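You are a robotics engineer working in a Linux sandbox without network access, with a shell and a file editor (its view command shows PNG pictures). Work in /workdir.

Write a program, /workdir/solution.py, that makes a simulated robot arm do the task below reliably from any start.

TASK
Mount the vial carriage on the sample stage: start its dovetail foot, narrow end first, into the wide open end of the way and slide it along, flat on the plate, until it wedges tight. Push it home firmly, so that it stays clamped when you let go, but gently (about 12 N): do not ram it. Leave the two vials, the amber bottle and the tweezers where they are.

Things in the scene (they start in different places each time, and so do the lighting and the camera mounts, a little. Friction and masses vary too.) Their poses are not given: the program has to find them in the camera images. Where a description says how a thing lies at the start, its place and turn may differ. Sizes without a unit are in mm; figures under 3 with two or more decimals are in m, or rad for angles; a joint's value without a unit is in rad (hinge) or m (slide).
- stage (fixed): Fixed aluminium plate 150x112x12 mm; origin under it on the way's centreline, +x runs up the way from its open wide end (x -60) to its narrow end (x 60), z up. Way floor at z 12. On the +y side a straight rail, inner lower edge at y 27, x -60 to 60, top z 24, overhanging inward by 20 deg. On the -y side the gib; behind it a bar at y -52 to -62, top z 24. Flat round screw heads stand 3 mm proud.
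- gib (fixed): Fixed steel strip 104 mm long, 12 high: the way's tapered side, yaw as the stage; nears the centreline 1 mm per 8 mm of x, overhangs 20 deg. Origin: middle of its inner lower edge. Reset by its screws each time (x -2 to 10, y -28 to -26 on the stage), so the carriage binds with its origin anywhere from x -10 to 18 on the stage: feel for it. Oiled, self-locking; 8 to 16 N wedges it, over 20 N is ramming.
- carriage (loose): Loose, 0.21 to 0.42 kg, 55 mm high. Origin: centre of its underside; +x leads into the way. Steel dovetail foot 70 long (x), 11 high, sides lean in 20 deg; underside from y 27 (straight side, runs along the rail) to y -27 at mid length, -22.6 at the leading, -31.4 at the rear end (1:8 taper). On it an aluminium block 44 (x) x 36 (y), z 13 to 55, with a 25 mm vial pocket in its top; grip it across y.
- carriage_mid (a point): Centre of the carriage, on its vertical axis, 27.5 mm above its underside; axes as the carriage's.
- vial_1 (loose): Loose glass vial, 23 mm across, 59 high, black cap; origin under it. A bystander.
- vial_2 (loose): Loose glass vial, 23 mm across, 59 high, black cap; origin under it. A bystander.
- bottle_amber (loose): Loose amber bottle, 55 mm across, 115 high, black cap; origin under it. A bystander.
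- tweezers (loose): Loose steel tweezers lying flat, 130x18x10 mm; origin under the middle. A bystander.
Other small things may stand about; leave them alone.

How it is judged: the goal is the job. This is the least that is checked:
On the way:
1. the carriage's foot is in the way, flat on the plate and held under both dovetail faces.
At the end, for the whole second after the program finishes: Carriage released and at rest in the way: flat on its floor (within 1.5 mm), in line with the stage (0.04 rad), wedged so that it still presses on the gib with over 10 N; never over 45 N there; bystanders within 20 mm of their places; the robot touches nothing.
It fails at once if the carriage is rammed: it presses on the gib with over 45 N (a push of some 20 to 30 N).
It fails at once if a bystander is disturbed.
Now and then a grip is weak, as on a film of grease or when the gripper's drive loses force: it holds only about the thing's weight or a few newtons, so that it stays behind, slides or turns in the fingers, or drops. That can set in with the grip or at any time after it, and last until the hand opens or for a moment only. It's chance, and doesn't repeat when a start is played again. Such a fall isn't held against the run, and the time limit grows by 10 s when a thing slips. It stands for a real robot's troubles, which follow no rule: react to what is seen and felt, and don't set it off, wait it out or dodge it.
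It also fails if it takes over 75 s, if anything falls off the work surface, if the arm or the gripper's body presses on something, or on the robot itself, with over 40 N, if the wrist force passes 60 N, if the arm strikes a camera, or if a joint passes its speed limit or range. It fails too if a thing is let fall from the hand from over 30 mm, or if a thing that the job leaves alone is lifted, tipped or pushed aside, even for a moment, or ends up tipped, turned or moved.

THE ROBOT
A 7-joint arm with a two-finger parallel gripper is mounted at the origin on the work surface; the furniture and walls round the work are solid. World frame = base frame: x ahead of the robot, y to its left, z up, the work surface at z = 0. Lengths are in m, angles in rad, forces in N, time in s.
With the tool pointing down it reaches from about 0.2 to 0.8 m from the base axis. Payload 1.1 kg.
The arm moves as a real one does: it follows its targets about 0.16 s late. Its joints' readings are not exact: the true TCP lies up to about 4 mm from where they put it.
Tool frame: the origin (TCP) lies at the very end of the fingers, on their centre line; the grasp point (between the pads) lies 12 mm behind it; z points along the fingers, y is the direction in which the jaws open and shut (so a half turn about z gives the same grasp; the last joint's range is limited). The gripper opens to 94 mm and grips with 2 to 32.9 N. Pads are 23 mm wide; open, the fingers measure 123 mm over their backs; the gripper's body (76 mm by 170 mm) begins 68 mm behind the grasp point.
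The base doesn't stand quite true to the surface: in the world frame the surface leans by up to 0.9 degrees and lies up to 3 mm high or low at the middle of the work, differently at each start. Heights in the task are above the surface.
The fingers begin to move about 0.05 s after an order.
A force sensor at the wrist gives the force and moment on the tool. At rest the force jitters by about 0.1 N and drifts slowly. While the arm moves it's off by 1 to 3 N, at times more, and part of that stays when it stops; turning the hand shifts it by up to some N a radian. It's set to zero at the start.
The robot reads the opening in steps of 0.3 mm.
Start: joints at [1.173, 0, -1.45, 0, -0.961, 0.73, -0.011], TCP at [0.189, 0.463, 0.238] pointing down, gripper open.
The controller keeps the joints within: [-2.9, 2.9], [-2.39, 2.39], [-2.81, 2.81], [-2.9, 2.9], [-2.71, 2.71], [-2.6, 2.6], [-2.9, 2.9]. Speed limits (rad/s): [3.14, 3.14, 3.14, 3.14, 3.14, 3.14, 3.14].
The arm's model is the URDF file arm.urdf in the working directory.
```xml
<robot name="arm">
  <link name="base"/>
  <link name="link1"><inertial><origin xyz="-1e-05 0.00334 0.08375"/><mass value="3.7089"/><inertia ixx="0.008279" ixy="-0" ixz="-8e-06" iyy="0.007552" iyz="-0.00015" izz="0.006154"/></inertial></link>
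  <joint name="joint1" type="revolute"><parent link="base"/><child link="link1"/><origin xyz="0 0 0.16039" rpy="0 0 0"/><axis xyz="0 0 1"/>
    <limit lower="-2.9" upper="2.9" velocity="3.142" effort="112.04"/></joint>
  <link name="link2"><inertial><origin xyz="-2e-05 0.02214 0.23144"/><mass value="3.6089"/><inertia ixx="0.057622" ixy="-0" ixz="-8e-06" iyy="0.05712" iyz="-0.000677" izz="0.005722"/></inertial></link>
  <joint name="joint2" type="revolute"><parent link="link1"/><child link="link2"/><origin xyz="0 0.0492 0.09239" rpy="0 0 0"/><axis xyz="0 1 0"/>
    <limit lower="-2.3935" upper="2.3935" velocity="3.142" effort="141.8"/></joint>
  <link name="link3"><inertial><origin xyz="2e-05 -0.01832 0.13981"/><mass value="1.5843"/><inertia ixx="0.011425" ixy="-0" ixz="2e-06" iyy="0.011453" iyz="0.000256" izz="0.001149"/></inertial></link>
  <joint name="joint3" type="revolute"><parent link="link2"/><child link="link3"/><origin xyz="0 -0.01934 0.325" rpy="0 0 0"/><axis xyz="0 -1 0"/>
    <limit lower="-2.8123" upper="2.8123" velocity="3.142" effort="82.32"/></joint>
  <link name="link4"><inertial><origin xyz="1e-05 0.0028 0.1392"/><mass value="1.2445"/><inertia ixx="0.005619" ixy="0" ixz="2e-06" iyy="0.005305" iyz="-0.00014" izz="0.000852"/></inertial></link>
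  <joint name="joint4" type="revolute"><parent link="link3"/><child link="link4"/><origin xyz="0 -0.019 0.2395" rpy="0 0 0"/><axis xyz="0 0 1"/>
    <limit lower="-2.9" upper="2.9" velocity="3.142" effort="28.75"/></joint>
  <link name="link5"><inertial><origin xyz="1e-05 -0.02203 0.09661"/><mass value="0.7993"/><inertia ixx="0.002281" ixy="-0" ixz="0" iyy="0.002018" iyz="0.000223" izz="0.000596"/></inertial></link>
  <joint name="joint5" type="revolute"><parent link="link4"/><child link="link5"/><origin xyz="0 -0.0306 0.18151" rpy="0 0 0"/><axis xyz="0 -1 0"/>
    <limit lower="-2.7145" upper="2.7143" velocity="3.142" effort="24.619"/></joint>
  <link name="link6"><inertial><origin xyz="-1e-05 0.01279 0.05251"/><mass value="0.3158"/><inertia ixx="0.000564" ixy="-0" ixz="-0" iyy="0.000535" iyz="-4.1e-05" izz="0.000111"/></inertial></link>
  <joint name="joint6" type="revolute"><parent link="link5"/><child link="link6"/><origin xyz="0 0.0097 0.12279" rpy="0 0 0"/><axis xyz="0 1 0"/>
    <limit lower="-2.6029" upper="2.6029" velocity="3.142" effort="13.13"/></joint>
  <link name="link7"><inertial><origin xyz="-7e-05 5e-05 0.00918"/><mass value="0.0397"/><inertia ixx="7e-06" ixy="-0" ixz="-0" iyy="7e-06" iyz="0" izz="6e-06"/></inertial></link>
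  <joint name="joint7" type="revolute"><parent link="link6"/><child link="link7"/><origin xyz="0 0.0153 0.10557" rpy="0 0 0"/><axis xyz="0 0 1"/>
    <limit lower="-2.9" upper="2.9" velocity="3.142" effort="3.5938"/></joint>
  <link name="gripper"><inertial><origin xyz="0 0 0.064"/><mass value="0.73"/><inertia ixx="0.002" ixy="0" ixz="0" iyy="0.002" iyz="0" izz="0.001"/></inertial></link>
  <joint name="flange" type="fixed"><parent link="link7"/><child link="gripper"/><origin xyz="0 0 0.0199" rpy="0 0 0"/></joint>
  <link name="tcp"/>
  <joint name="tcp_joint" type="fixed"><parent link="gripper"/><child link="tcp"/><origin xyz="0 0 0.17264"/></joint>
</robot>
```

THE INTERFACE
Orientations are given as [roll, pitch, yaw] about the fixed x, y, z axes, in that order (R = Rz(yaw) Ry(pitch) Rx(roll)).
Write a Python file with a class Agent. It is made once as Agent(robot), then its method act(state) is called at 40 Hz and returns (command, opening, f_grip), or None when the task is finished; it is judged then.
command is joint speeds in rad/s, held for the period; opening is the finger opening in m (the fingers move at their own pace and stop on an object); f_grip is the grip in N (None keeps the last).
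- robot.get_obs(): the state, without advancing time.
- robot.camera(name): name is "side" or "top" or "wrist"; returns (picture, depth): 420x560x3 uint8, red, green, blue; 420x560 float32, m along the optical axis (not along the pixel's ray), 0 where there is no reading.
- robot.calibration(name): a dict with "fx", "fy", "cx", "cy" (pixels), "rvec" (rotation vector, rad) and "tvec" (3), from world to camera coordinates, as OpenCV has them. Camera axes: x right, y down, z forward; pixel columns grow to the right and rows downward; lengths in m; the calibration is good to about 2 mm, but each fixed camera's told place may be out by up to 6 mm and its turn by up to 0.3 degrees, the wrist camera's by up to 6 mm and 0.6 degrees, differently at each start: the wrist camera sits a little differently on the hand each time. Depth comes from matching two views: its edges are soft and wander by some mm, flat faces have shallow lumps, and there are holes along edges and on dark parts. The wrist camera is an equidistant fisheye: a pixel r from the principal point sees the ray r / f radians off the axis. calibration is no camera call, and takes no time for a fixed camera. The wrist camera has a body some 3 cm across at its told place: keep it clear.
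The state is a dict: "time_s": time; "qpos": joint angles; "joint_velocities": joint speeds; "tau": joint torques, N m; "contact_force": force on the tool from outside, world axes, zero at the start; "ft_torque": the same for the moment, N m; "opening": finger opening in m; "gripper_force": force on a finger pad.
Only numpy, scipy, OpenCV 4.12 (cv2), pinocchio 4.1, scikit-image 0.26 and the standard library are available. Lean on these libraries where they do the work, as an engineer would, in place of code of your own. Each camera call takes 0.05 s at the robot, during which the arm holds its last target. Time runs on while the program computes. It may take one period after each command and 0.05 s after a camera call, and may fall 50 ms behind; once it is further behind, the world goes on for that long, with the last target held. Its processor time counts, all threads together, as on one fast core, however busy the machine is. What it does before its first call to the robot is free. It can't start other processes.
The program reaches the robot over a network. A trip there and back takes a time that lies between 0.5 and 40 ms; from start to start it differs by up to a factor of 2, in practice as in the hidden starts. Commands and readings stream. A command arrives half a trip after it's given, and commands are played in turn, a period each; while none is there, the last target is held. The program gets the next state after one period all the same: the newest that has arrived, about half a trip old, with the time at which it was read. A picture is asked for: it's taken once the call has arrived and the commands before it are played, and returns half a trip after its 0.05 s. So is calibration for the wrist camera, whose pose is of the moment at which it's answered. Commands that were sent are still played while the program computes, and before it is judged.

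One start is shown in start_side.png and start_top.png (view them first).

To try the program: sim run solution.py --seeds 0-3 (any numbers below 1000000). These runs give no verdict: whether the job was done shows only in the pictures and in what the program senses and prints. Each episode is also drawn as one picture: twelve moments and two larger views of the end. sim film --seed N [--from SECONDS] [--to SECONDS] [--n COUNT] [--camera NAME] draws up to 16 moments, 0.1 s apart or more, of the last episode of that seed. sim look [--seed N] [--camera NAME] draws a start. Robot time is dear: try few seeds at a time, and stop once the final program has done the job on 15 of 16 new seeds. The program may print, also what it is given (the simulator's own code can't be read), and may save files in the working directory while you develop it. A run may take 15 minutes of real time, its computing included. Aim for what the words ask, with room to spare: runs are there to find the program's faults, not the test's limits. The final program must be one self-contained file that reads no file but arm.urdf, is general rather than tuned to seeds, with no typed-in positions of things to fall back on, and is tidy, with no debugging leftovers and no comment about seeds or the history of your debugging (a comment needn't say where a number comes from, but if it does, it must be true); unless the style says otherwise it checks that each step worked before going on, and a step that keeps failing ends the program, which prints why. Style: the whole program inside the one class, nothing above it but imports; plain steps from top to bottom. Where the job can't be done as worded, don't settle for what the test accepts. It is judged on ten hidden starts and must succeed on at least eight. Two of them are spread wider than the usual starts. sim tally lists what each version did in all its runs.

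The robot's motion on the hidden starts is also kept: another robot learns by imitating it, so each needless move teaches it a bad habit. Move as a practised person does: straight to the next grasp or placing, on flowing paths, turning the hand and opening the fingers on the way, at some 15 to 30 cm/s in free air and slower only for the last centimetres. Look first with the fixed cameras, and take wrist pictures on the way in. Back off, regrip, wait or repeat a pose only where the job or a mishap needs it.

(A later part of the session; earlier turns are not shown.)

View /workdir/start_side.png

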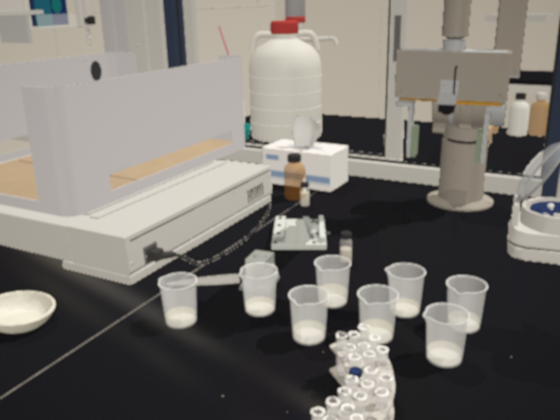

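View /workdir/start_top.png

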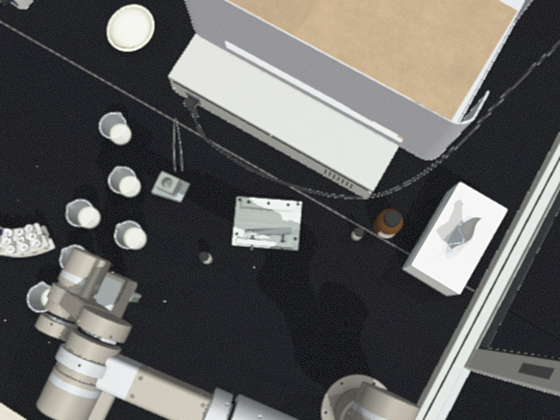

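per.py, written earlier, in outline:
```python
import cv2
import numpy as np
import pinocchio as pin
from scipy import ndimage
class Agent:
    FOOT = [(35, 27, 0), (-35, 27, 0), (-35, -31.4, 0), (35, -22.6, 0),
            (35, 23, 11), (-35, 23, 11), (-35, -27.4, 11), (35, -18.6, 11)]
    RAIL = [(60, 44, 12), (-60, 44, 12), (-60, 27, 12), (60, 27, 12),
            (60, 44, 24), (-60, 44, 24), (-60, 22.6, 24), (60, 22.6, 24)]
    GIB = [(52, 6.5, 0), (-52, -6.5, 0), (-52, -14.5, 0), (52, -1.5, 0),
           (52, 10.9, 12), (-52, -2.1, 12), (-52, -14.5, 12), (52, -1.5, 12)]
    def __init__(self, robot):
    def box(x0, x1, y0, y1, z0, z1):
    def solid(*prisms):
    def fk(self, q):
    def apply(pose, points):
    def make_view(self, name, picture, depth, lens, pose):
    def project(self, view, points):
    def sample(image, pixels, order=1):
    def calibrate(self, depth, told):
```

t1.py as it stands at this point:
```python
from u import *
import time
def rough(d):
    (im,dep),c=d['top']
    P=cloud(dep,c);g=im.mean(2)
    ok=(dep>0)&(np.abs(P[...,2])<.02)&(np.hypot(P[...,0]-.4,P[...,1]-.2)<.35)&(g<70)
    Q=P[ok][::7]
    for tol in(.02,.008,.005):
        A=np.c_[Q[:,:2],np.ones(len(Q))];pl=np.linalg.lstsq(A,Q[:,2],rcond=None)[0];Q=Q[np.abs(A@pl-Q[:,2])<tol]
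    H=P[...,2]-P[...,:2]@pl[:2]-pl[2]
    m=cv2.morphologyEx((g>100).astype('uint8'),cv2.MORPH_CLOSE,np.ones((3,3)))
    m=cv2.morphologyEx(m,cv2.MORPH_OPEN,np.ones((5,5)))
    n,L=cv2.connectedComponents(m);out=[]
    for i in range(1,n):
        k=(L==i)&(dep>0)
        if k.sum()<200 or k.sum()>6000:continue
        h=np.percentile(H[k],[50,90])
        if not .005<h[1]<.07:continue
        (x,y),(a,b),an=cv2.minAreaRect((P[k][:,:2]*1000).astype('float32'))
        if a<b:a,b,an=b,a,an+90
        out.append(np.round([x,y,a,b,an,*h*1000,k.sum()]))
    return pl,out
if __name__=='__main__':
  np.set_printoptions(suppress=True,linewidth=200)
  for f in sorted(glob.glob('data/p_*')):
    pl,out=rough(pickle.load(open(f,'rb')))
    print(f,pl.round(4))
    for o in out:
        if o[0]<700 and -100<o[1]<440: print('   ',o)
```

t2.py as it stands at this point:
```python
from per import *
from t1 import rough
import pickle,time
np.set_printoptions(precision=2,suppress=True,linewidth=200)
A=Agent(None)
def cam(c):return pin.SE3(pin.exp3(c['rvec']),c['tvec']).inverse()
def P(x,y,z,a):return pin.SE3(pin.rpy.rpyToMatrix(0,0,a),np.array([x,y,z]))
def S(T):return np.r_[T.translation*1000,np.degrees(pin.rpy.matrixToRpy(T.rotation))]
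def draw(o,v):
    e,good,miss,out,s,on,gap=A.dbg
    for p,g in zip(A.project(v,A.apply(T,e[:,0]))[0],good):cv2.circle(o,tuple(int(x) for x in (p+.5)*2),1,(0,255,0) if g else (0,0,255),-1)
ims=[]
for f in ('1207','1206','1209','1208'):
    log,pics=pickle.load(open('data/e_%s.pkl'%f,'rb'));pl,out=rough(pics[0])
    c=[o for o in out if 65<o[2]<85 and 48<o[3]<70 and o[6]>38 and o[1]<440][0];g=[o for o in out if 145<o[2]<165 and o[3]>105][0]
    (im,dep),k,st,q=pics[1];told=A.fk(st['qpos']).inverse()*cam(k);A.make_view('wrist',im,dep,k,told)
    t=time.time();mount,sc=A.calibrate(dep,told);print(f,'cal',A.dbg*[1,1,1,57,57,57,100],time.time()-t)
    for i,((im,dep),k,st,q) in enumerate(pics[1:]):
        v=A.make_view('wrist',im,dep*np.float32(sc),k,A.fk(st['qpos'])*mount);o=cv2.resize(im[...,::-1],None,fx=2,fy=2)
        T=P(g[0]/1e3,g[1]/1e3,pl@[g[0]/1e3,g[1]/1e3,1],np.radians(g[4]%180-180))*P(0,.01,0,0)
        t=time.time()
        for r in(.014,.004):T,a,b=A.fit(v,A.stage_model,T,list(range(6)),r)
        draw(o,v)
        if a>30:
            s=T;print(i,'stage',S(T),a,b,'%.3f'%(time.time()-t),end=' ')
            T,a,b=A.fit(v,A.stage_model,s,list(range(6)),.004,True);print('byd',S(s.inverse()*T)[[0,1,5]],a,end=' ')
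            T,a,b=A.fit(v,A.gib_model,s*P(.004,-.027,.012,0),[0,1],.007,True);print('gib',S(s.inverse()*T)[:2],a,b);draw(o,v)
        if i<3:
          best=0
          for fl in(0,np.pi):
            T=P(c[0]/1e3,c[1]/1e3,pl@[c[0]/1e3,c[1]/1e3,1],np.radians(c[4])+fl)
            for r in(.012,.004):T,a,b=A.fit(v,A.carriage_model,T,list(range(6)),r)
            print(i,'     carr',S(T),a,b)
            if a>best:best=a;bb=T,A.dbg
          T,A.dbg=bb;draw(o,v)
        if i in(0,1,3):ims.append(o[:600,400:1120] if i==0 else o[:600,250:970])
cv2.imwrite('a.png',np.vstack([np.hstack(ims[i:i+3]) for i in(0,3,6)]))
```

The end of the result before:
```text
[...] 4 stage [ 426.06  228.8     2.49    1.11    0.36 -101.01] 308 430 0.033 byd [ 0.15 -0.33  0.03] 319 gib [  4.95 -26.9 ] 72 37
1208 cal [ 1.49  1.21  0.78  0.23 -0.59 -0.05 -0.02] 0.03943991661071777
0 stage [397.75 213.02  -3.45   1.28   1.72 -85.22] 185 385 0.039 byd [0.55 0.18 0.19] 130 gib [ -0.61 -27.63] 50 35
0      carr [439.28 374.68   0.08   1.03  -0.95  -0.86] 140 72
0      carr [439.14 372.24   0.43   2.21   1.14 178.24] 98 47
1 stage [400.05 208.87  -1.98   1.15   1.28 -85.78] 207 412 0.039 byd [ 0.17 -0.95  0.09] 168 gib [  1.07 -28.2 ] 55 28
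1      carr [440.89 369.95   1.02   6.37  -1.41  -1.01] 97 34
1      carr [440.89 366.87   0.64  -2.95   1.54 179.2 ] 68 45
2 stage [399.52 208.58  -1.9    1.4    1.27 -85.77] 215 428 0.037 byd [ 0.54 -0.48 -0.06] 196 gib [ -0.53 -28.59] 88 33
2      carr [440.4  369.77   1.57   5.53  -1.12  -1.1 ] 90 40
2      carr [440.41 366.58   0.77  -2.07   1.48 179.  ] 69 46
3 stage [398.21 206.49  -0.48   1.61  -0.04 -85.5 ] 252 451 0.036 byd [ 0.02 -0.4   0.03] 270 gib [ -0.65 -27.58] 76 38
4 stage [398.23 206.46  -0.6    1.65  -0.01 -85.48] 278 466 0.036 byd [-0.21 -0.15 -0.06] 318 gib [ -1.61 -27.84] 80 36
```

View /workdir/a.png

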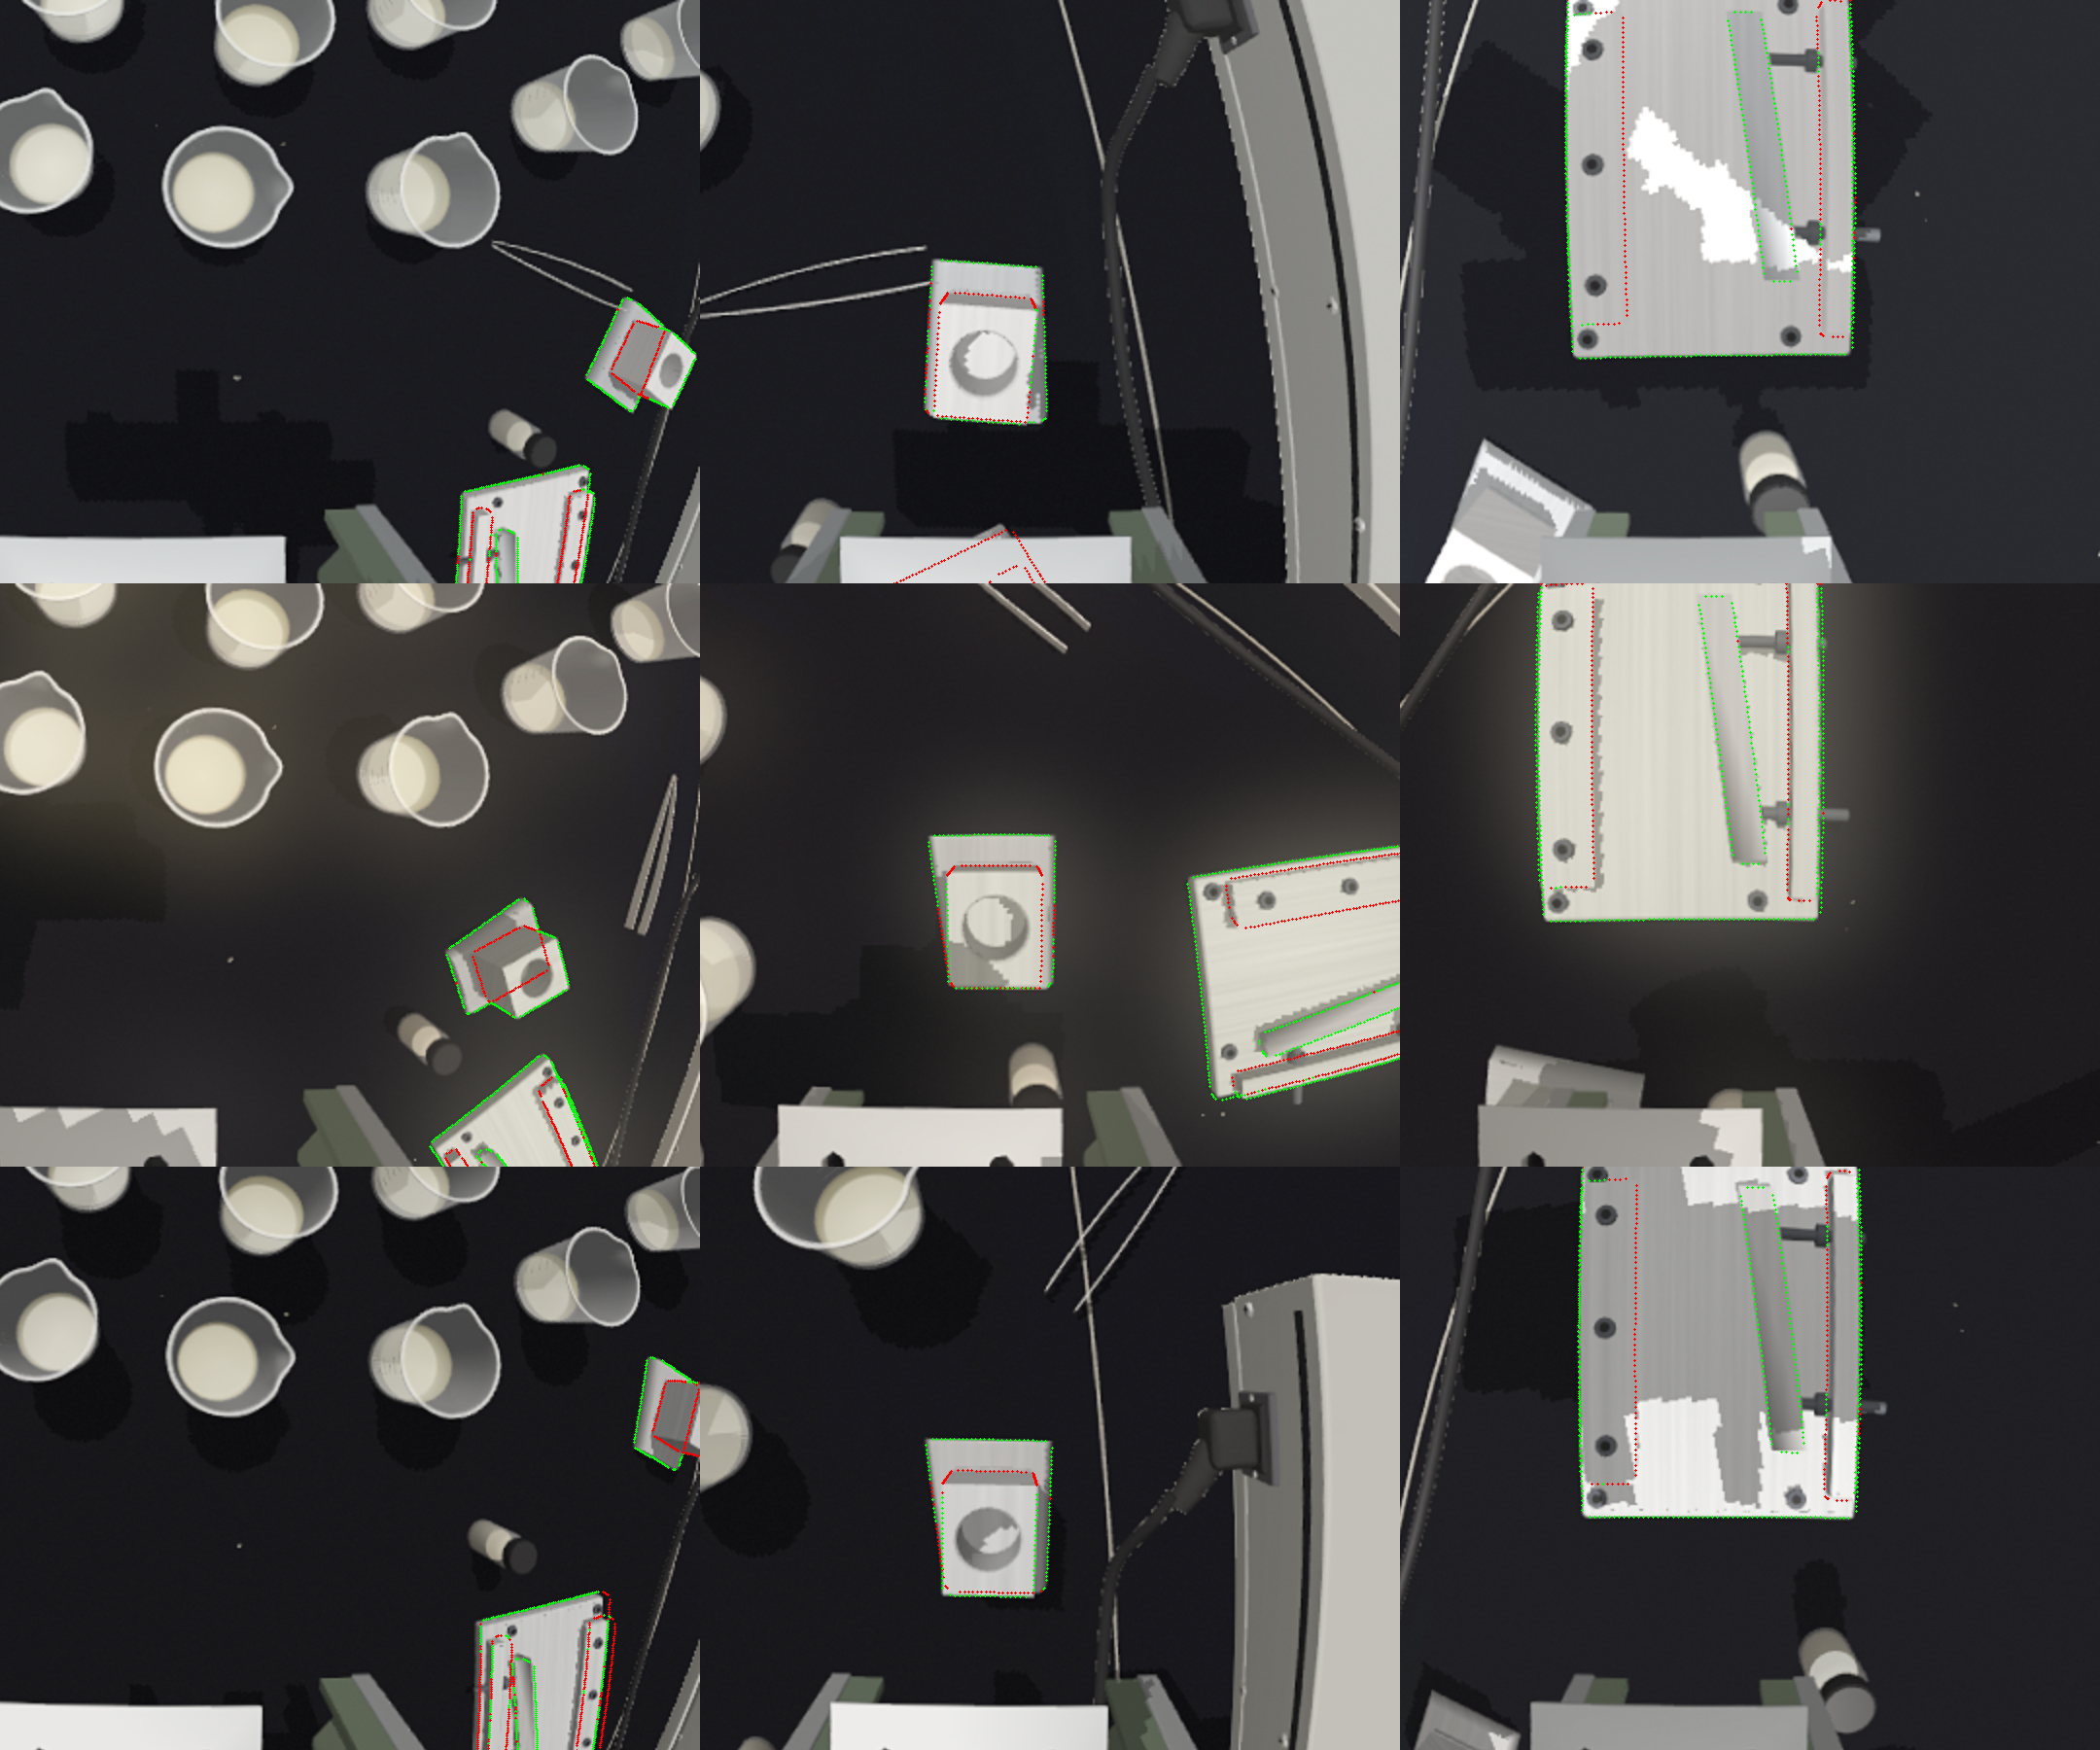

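```bash
cd /workdir; sed -i 's/(0, -21.0, /(0, -22.0, /' per.py; cat >> t2.py <<'E'
E
python - <<'E'
s=open('t2.py').read()
s=s.replace("        draw(o,v)\n        if a>30:","        draw(o,v);acc('rgb',i)\n        if a>30:").replace("print('byd'","acc('dep',i);print('byd'").replace("print('gib'","acc('gib',i);print('gib'").replace("T,A.dbg=bb;","T,A.dbg=bb;acc('car',i);")
s=s.replace("ims=[]","""ims=[];AC={}
def acc(n,i):
    if i==0:return
    e,good,miss,out,s,on,gap=A.dbg
    for x,m in zip(e[good],miss[good]):
        p=x[0]*1000;p[np.argmax(abs(x[1]))]=0
        if abs(x[1]).max()<.999:p=np.sign(x[2]+x[3]).round()
        AC.setdefault((n,)+tuple(p.round(1).tolist()),[]).append(m*1000)
""")+"for k in sorted(AC):\n    if len(AC[k])>25:print(k,len(AC[k]),'%.2f %.2f'%(np.median(AC[k]),np.std(AC[k])))\n"
open('t2.py','w').write(s)
E
OMP_NUM_THREADS=1 python t2.py
```

```text
1207 cal [-3.39  3.21  0.65  0.43 -0.11  0.05  0.88] 0.0438995361328125
0 stage [ 406.22  206.99    3.12   -1.31    1.25 -103.55] 174 318 0.034 byd [0.94 0.02 0.1 ] 141 gib [  8.9  -26.63] 50 24
0      carr [526.96 342.2    5.09   0.53  -0.68  42.59] 137 106
0      carr [ 528.11  340.75    5.49    2.67    0.65 -138.14] 109 92
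1      carr [527.6  338.54   5.88   0.5   -0.87  42.37] 100 48
1      carr [ 529.37  336.63    6.17    2.2     0.77 -137.71] 62 47
2      carr [527.46 338.37   6.17   0.33  -0.75  42.25] 82 57
2      carr [ 529.64  335.99    6.71    2.91    0.56 -137.66] 65 50
3 stage [ 406.34  202.88    4.58    1.26    0.78 -103.29] 316 413 0.039 byd [ 0.03 -0.5  -0.06] 283 gib [  6.95 -26.62] 82 38
4 stage [ 406.1   202.67    4.42    1.05    0.87 -103.29] 304 417 0.045 byd [-0.17 -0.22  0.04] 298 gib [  8.25 -26.59] 74 36
1206 cal [-2.47 -3.7   0.11  0.08 -0.09  0.21 -0.27] 0.042534828186035156
0 stage [410.27 193.19   1.35  -0.45   1.4  -73.91] 184 411 0.040 byd [ 0.17  0.01 -0.52] 171 gib [  4.73 -26.44] 34 23
0      carr [410.68 367.07   1.27   2.42   0.52   6.32] 86 70
0      carr [ 410.37  365.85    1.79   -0.32   -0.85 -175.35] 123 67
1 stage [412.16 191.16   1.31  -0.38   1.37 -74.23] 201 389 0.046 byd [ 0.67 -0.21 -0.2 ] 167 gib [  1.77 -28.44] 79 35
1      carr [411.7  366.64   1.58   2.89  -1.03   4.3 ] 66 43
1      carr [ 411.87  364.16    1.52   -0.26    0.96 -175.28] 101 42
2 stage [412.09 190.53   1.15  -0.27   1.35 -74.27] 238 418 0.041 byd [ 1.23 -0.45 -0.27] 209 gib [  2.52 -28.21] 90 37
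2      carr [411.88 365.79   2.23   2.39  -0.05   4.76] 68 51
2      carr [ 411.97  363.96    2.11   -0.4    -0.02 -175.26] 93 49
3 stage [412.17 189.43   2.44   0.77   0.22 -74.09] 241 403 0.042 byd [-0.13 -0.39  0.03] 267 gib [  0.16 -27.84] 70 36
4 stage [412.73 189.21   2.28   0.74   0.31 -74.12] 213 400 0.042 byd [-0.42 -0.62 -0.33] 244 gib [  0.73 -28.18] 79 37
1209 cal [-4.99  1.02 -1.82 -0.19  0.02 -0.24 -0.28] 0.03896284103393555
0 stage [ 433.18  232.63    1.18    1.06    1.74 -100.28] 202 281 0.036 byd [ 0.56 -1.9   0.34] 110 gib [  8.66 -30.5 ] 36 27
0      carr [584.09 413.13   4.68   4.81   3.02  55.2 ] 69 71
0      carr [ 585.65  412.08    4.67    0.04    0.54 -127.23] 84 89
1      carr [584.94 410.     4.15   2.16  -0.83  52.75] 84 50
1      carr [ 586.43  408.87    3.76   -0.17    0.94 -127.13] 117 53
2      carr [584.75 410.02   4.33   2.22  -0.92  53.  ] 82 54
2      carr [ 586.24  408.9     4.13   -0.22    0.99 -126.99] 113 55
3 stage [ 426.4   230.17    1.31    1.03    0.84 -100.99] 304 428 0.039 byd [-0.01 -0.21  0.02] 278 gib [  4.2 -27.1] 72 36
4 stage [ 426.26  229.95    1.35    1.11    1.01 -101.01] 308 430 0.034 byd [ 0.15 -0.33  0.03] 319 gib [  4.96 -26.9 ] 72 37
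1208 cal [ 0.07  1.2   1.64  0.22  0.07 -0.06 -0.01] 0.0383915901184082
0 stage [396.55 210.15  -1.71   0.98   1.15 -85.23] 184 382 0.039 byd [0.53 0.2  0.2 ] 127 gib [ -0.77 -27.67] 47 34
0      carr [438.09 371.85  -0.08   0.43  -0.69  -0.85] 140 72
0      carr [437.98 369.45   0.27   2.76   0.9  178.3 ] 97 48
1 stage [398.07 208.83  -1.84   0.5    1.3  -85.79] 207 413 0.041 byd [ 0.19 -0.95  0.08] 168 gib [  1.07 -28.21] 54 28
1      carr [438.95 369.92   0.65   6.34  -0.76  -1.01] 97 35
1      carr [438.94 366.85   0.25  -2.94   0.89 179.2 ] 68 46
2 stage [398.12 208.55  -1.87   0.74   1.3  -85.78] 215 428 0.038 byd [ 0.55 -0.49 -0.07] 197 gib [ -0.53 -28.59] 88 34
2      carr [439.04 369.76   1.11   5.52  -0.45  -1.1 ] 90 40
2      carr [439.04 366.58   0.32  -2.     0.81 178.99] 67 47
3 stage [398.14 208.11  -1.64   1.63   0.63 -85.5 ] 252 452 0.043 byd [ 0.01 -0.4   0.02] 270 gib [ -0.65 -27.59] 76 38
4 stage [398.18 207.69  -1.64   1.67   0.65 -85.48] 278 464 0.035 byd [-0.21 -0.15 -0.06] 317 gib [ -1.58 -27.83] 80 36
('car', -35.0, 0.0, 0.0) 81 0.00 0.08
('car', -35.0, 0.0, 11.0) 31 0.07 0.19
('car', -22.0, 0.0, 55.0) 64 0.01 0.18
('car', 0.0, -18.0, 55.0) 137 0.14 0.93
('car', 0.0, 18.0, 55.0) 65 0.14 0.90
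('car', 0.0, 27.0, 0.0) 144 -0.13 0.47
('car', 1.0, -1.0, -1.0) 161 -0.11 0.35
('car', 22.0, -18.0, 0.0) 35 1.16 1.61
('car', 22.0, 0.0, 55.0) 64 0.01 0.08
('car', 35.0, 0.0, 0.0) 88 0.04 0.11
('dep', -75.0, 0.0, 0.0) 184 -0.80 0.93
('dep', -75.0, 0.0, 12.0) 432 -0.01 0.61
('dep', -66.0, -52.0, 0.0) 32 -1.29 0.56
('dep', -60.0, 0.0, 24.0) 64 0.05 0.65
('dep', 0.0, -66.0, 12.0) 560 -1.09 0.88
('dep', 0.0, -62.0, 24.0) 750 -0.20 0.79
('dep', 0.0, -52.0, 12.0) 676 -1.41 0.79
('dep', 0.0, 22.6, 24.0) 695 -0.00 0.69
('dep', 0.0, 44.0, 12.0) 231 -1.47 1.45
('dep', 0.0, 44.0, 24.0) 464 -0.56 0.57
('dep', 0.0, 46.0, 0.0) 276 -0.27 0.84
('dep', 0.0, 46.0, 12.0) 569 0.16 0.67
('dep', 60.0, 0.0, 24.0) 64 -0.23 0.95
('dep', 66.0, -52.0, 0.0) 30 -1.15 0.66
('dep', 75.0, 0.0, 12.0) 206 -1.02 0.98
('gib', -52.0, 0.0, 12.0) 32 -0.05 0.55
('gib', -1.0, 1.0, -1.0) 197 -0.08 0.82
('gib', -1.0, 1.0, 1.0) 400 0.45 0.55
('gib', 1.0, -1.0, 1.0) 593 0.33 0.73
('gib', 52.0, 0.0, 12.0) 40 0.11 1.25
('rgb', -75.0, 0.0, 0.0) 183 -0.23 0.97
('rgb', -75.0, 0.0, 12.0) 432 -0.01 0.09
('rgb', 0.0, -66.0, 12.0) 549 -0.72 0.53
('rgb', 0.0, -62.0, 24.0) 769 0.11 0.26
('rgb', 0.0, -52.0, 12.0) 61 -2.00 1.04
('rgb', 0.0, 44.0, 24.0) 464 -0.58 0.39
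('rgb', 0.0, 46.0, 0.0) 292 -0.10 0.64
('rgb', 0.0, 46.0, 12.0) 567 0.13 0.19
('rgb', 60.0, 0.0, 24.0) 30 0.55 1.06
('rgb', 75.0, 0.0, 12.0) 198 -0.22 0.30
```

```bash
cd /workdir; cat > t3.py <<'E'
from per import *
from t1 import rough
import pickle,time
np.set_printoptions(precision=2,suppress=True,linewidth=200)
A=Agent(None)
def cam(c):return pin.SE3(pin.exp3(c['rvec']),c['tvec']).inverse()
def P(x,y,z,a):return pin.SE3(pin.rpy.rpyToMatrix(0,0,a),np.array([x,y,z]))
def S(T):return np.r_[T.translation*1000,np.degrees(pin.rpy.matrixToRpy(T.rotation))]
ims=[]
for f in ('1207','1206','1209','1208'):
    log,pics=pickle.load(open('data/e_%s.pkl'%f,'rb'));pl0,out=rough(pics[0])
    g=[o for o in out if 145<o[2]<165 and o[3]>105][0]
    (im,dep),k,st,q=pics[1];told=A.fk(st['qpos']).inverse()*cam(k);A.make_view('wrist',im,dep,k,told)
    mount,sc=A.calibrate(dep,told);print(f,pl0*1000);row=[]
    for i,((im,dep),k,st,q) in enumerate(pics[1:]):
        v=A.make_view('wrist',im,dep*np.float32(sc),k,A.fk(st['qpos'])*mount)
        C=v['cloud'];Q=C[(dep>0)&(abs(C[...,2])<.02)&(v['grey']<70)&(np.hypot(C[...,0]-.42,C[...,1]-.28)<.22)][::5]
        for tol in(.01,.004,.002,.002):
            M=np.c_[Q[:,:2],np.ones(len(Q))];pl=np.linalg.lstsq(M,Q[:,2],rcond=None)[0];Q=Q[np.abs(M@pl-Q[:,2])<tol]
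        H=C[...,2]-C[...,:2]@pl[:2]-pl[2];h=cv2.applyColorMap(np.clip((H+.003)/.006*255,0,255).astype('uint8'),cv2.COLORMAP_TURBO);h[dep==0]=0;row.append(h[:340:,::])
        T=pin.SE3(pin.exp3(np.array([pl[1],-pl[0],0])),np.array([g[0]/1e3,g[1]/1e3,pl@[g[0]/1e3,g[1]/1e3,1]]))*P(0,0,0,np.radians(g[4]%180-180))*P(0,.01,0,0)
        for r in(.014,.004):T,a,b=A.fit(v,A.stage_model,T,[0,1,5],r)
        print(i,pl[:2]*1000,'%.1f'%(pl@[.4,.25,1]*1000),end=' ')
        if a>30:
            e,good,miss,out,s,on,gap=A.dbg;AC={}
            for x,m in zip(e[good],miss[good]):
                p=x[0]*1000;p[np.argmax(abs(x[1]))]=0;AC.setdefault(tuple(p.round().astype(int).tolist()),[]).append(m*1000)
            print(S(T)[[0,1,5]],'gap %.2f'%(np.median(gap[on])*1000),'eye',T.actInv(v['pose'].translation)*1000,{k:round(float(np.median(m)),2) for k,m in sorted(AC.items()) if len(m)>15},end='')
        print()
    ims.append(np.hstack(row))
cv2.imwrite('a.png',cv2.resize(np.vstack(ims),None,fx=.65,fy=.65))
E
OMP_NUM_THREADS=1 python t3.py
```

View /workdir/a.png

```text
1207 [-0.3   7.82  3.37]
0 [-0.96 13.54] 4.3 [ 406.55  206.75 -103.33] gap -0.14 eye [-284.92 -258.06  381.67] {(-75, 0, 0): -0.05, (0, -66, 0): -0.36, (0, 44, 24): -1.27, (75, 0, 12): -1.39}
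1 [ 2.42 13.27] 4.8 
2 [ 2.4  13.08] 4.8 
3 [ 3.13 11.82] 5.0 [ 406.17  202.88 -103.26] gap 0.12 eye [-29.75  -6.1  258.04] {(-75, 0, 12): 0.0, (0, -66, 12): -0.92, (0, -62, 24): 0.19, (0, 44, 24): -0.34, (0, 46, 12): 0.2}
4 [ 2.95 11.8 ] 5.0 [ 406.1   202.63 -103.24] gap 0.01 eye [-19.84  -6.7  223.72] {(-75, 0, 12): -0.0, (0, -66, 12): -0.4, (0, -62, 24): 0.24, (0, 44, 24): -0.88, (0, 46, 12): 0.09}
1206 [-12.06   2.63   6.99]
0 [-13.62   3.41] 2.0 [410.42 192.52 -74.07] gap 0.04 eye [-382.08  -86.58  385.23] {(-75, 0, 0): -0.11, (0, -66, 0): -1.52, (0, -62, 12): 2.34, (0, 44, 24): -0.66, (0, 46, 12): 1.46, (75, 0, 12): -1.58}
1 [-10.98   4.39] 2.3 [411.95 192.65 -74.1 ] gap -0.07 eye [-154.05   85.34  291.87] {(-75, 0, 0): -1.89, (0, -66, 12): 1.85, (0, -62, 24): -0.33, (0, 46, 0): -0.42, (75, 0, 12): -0.08}
2 [-11.29   4.44] 2.1 [411.77 192.58 -74.08] gap -0.06 eye [-155.6    76.47  241.98] {(-75, 0, 0): -2.15, (0, -62, 24): -0.26, (0, 46, 0): -0.26, (75, 0, 12): -0.08}
3 [-9.2   4.11] 2.6 [412.08 189.42 -73.97] gap 0.02 eye [-35.85 -22.19 260.89] {(-75, 0, 12): -0.0, (0, -66, 12): -1.51, (0, -62, 24): 0.43, (0, 44, 24): -0.83, (0, 46, 12): 0.41}
4 [-9.13  4.03] 2.5 [412.85 189.25 -73.92] gap 0.01 eye [-25.77 -22.55 226.45] {(-75, 0, 12): -0.01, (0, -66, 12): -0.74, (0, -62, 24): 0.83, (0, 44, 24): -1.59, (0, 46, 12): 0.12}
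1209 [ 6.04 12.07 -2.66]
0 [ 4.55 14.83] 1.5 [ 432.4   232.49 -100.71] gap 0.02 eye [-268.44 -260.9   387.51] {(-75, 0, 0): -0.19, (0, -66, 0): -0.22, (0, -62, 12): 0.24, (0, 27, 12): 1.88, (0, 46, 12): 0.97, (75, 0, 12): -1.07}
1 [ 6.37 13.27] 0.9 
2 [ 6.44 13.32] 0.9 
3 [ 3.67 14.49] 1.6 [ 426.23  230.16 -100.94] gap -0.05 eye [-31.19  -5.23 263.48] {(-75, 0, 12): 0.0, (0, -66, 12): -0.97, (0, -62, 24): 0.15, (0, 44, 24): -0.26, (0, 46, 12): 0.18}
4 [ 3.56 14.47] 1.6 [ 426.23  229.91 -100.97] gap 0.00 eye [-21.16  -6.03 229.28] {(-75, 0, 12): -0.04, (0, -66, 12): -0.49, (0, -62, 24): 0.2, (0, 44, 24): -0.74, (0, 46, 12): 0.1}
1208 [17.74  0.87 -9.09]
0 [12.66  6.23] -1.1 [396.47 209.66 -85.38] gap -0.13 eye [-339.68 -142.6   390.58] {(-75, 0, 0): -0.12, (0, -66, 0): -1.95, (0, 44, 24): -0.17, (75, 0, 12): -1.49}
1 [13.48  9.41] -1.1 [398.16 209.29 -85.6 ] gap -0.02 eye [-144.38  101.15  291.45] {(-75, 0, 0): -0.7, (0, -62, 24): 0.04, (0, 46, 0): -0.06, (75, 0, 12): -0.6}
2 [13.2   9.38] -1.2 [398.22 208.57 -85.57] gap 0.02 eye [-145.09   90.8   241.67] {(-75, 0, 0): -0.53, (0, -62, 24): -0.03, (0, 46, 0): -0.02, (75, 0, 12): -0.89}
3 [17.66 12.26] -1.0 [398.07 208.07 -85.46] gap 0.04 eye [-26.35  -8.77 263.59] {(-75, 0, 12): -0.02, (0, -66, 12): -1.24, (0, -62, 24): 0.06, (0, 44, 24): -0.44, (0, 46, 12): 0.16}
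4 [17.8  12.29] -1.0 [398.14 207.64 -85.45] gap 0.09 eye [-16.14  -9.46 229.05] {(-75, 0, 12): -0.01, (0, -66, 12): -0.74, (0, -62, 24): 0.14, (0, 44, 24): -0.95, (0, 46, 12): 0.08}
```

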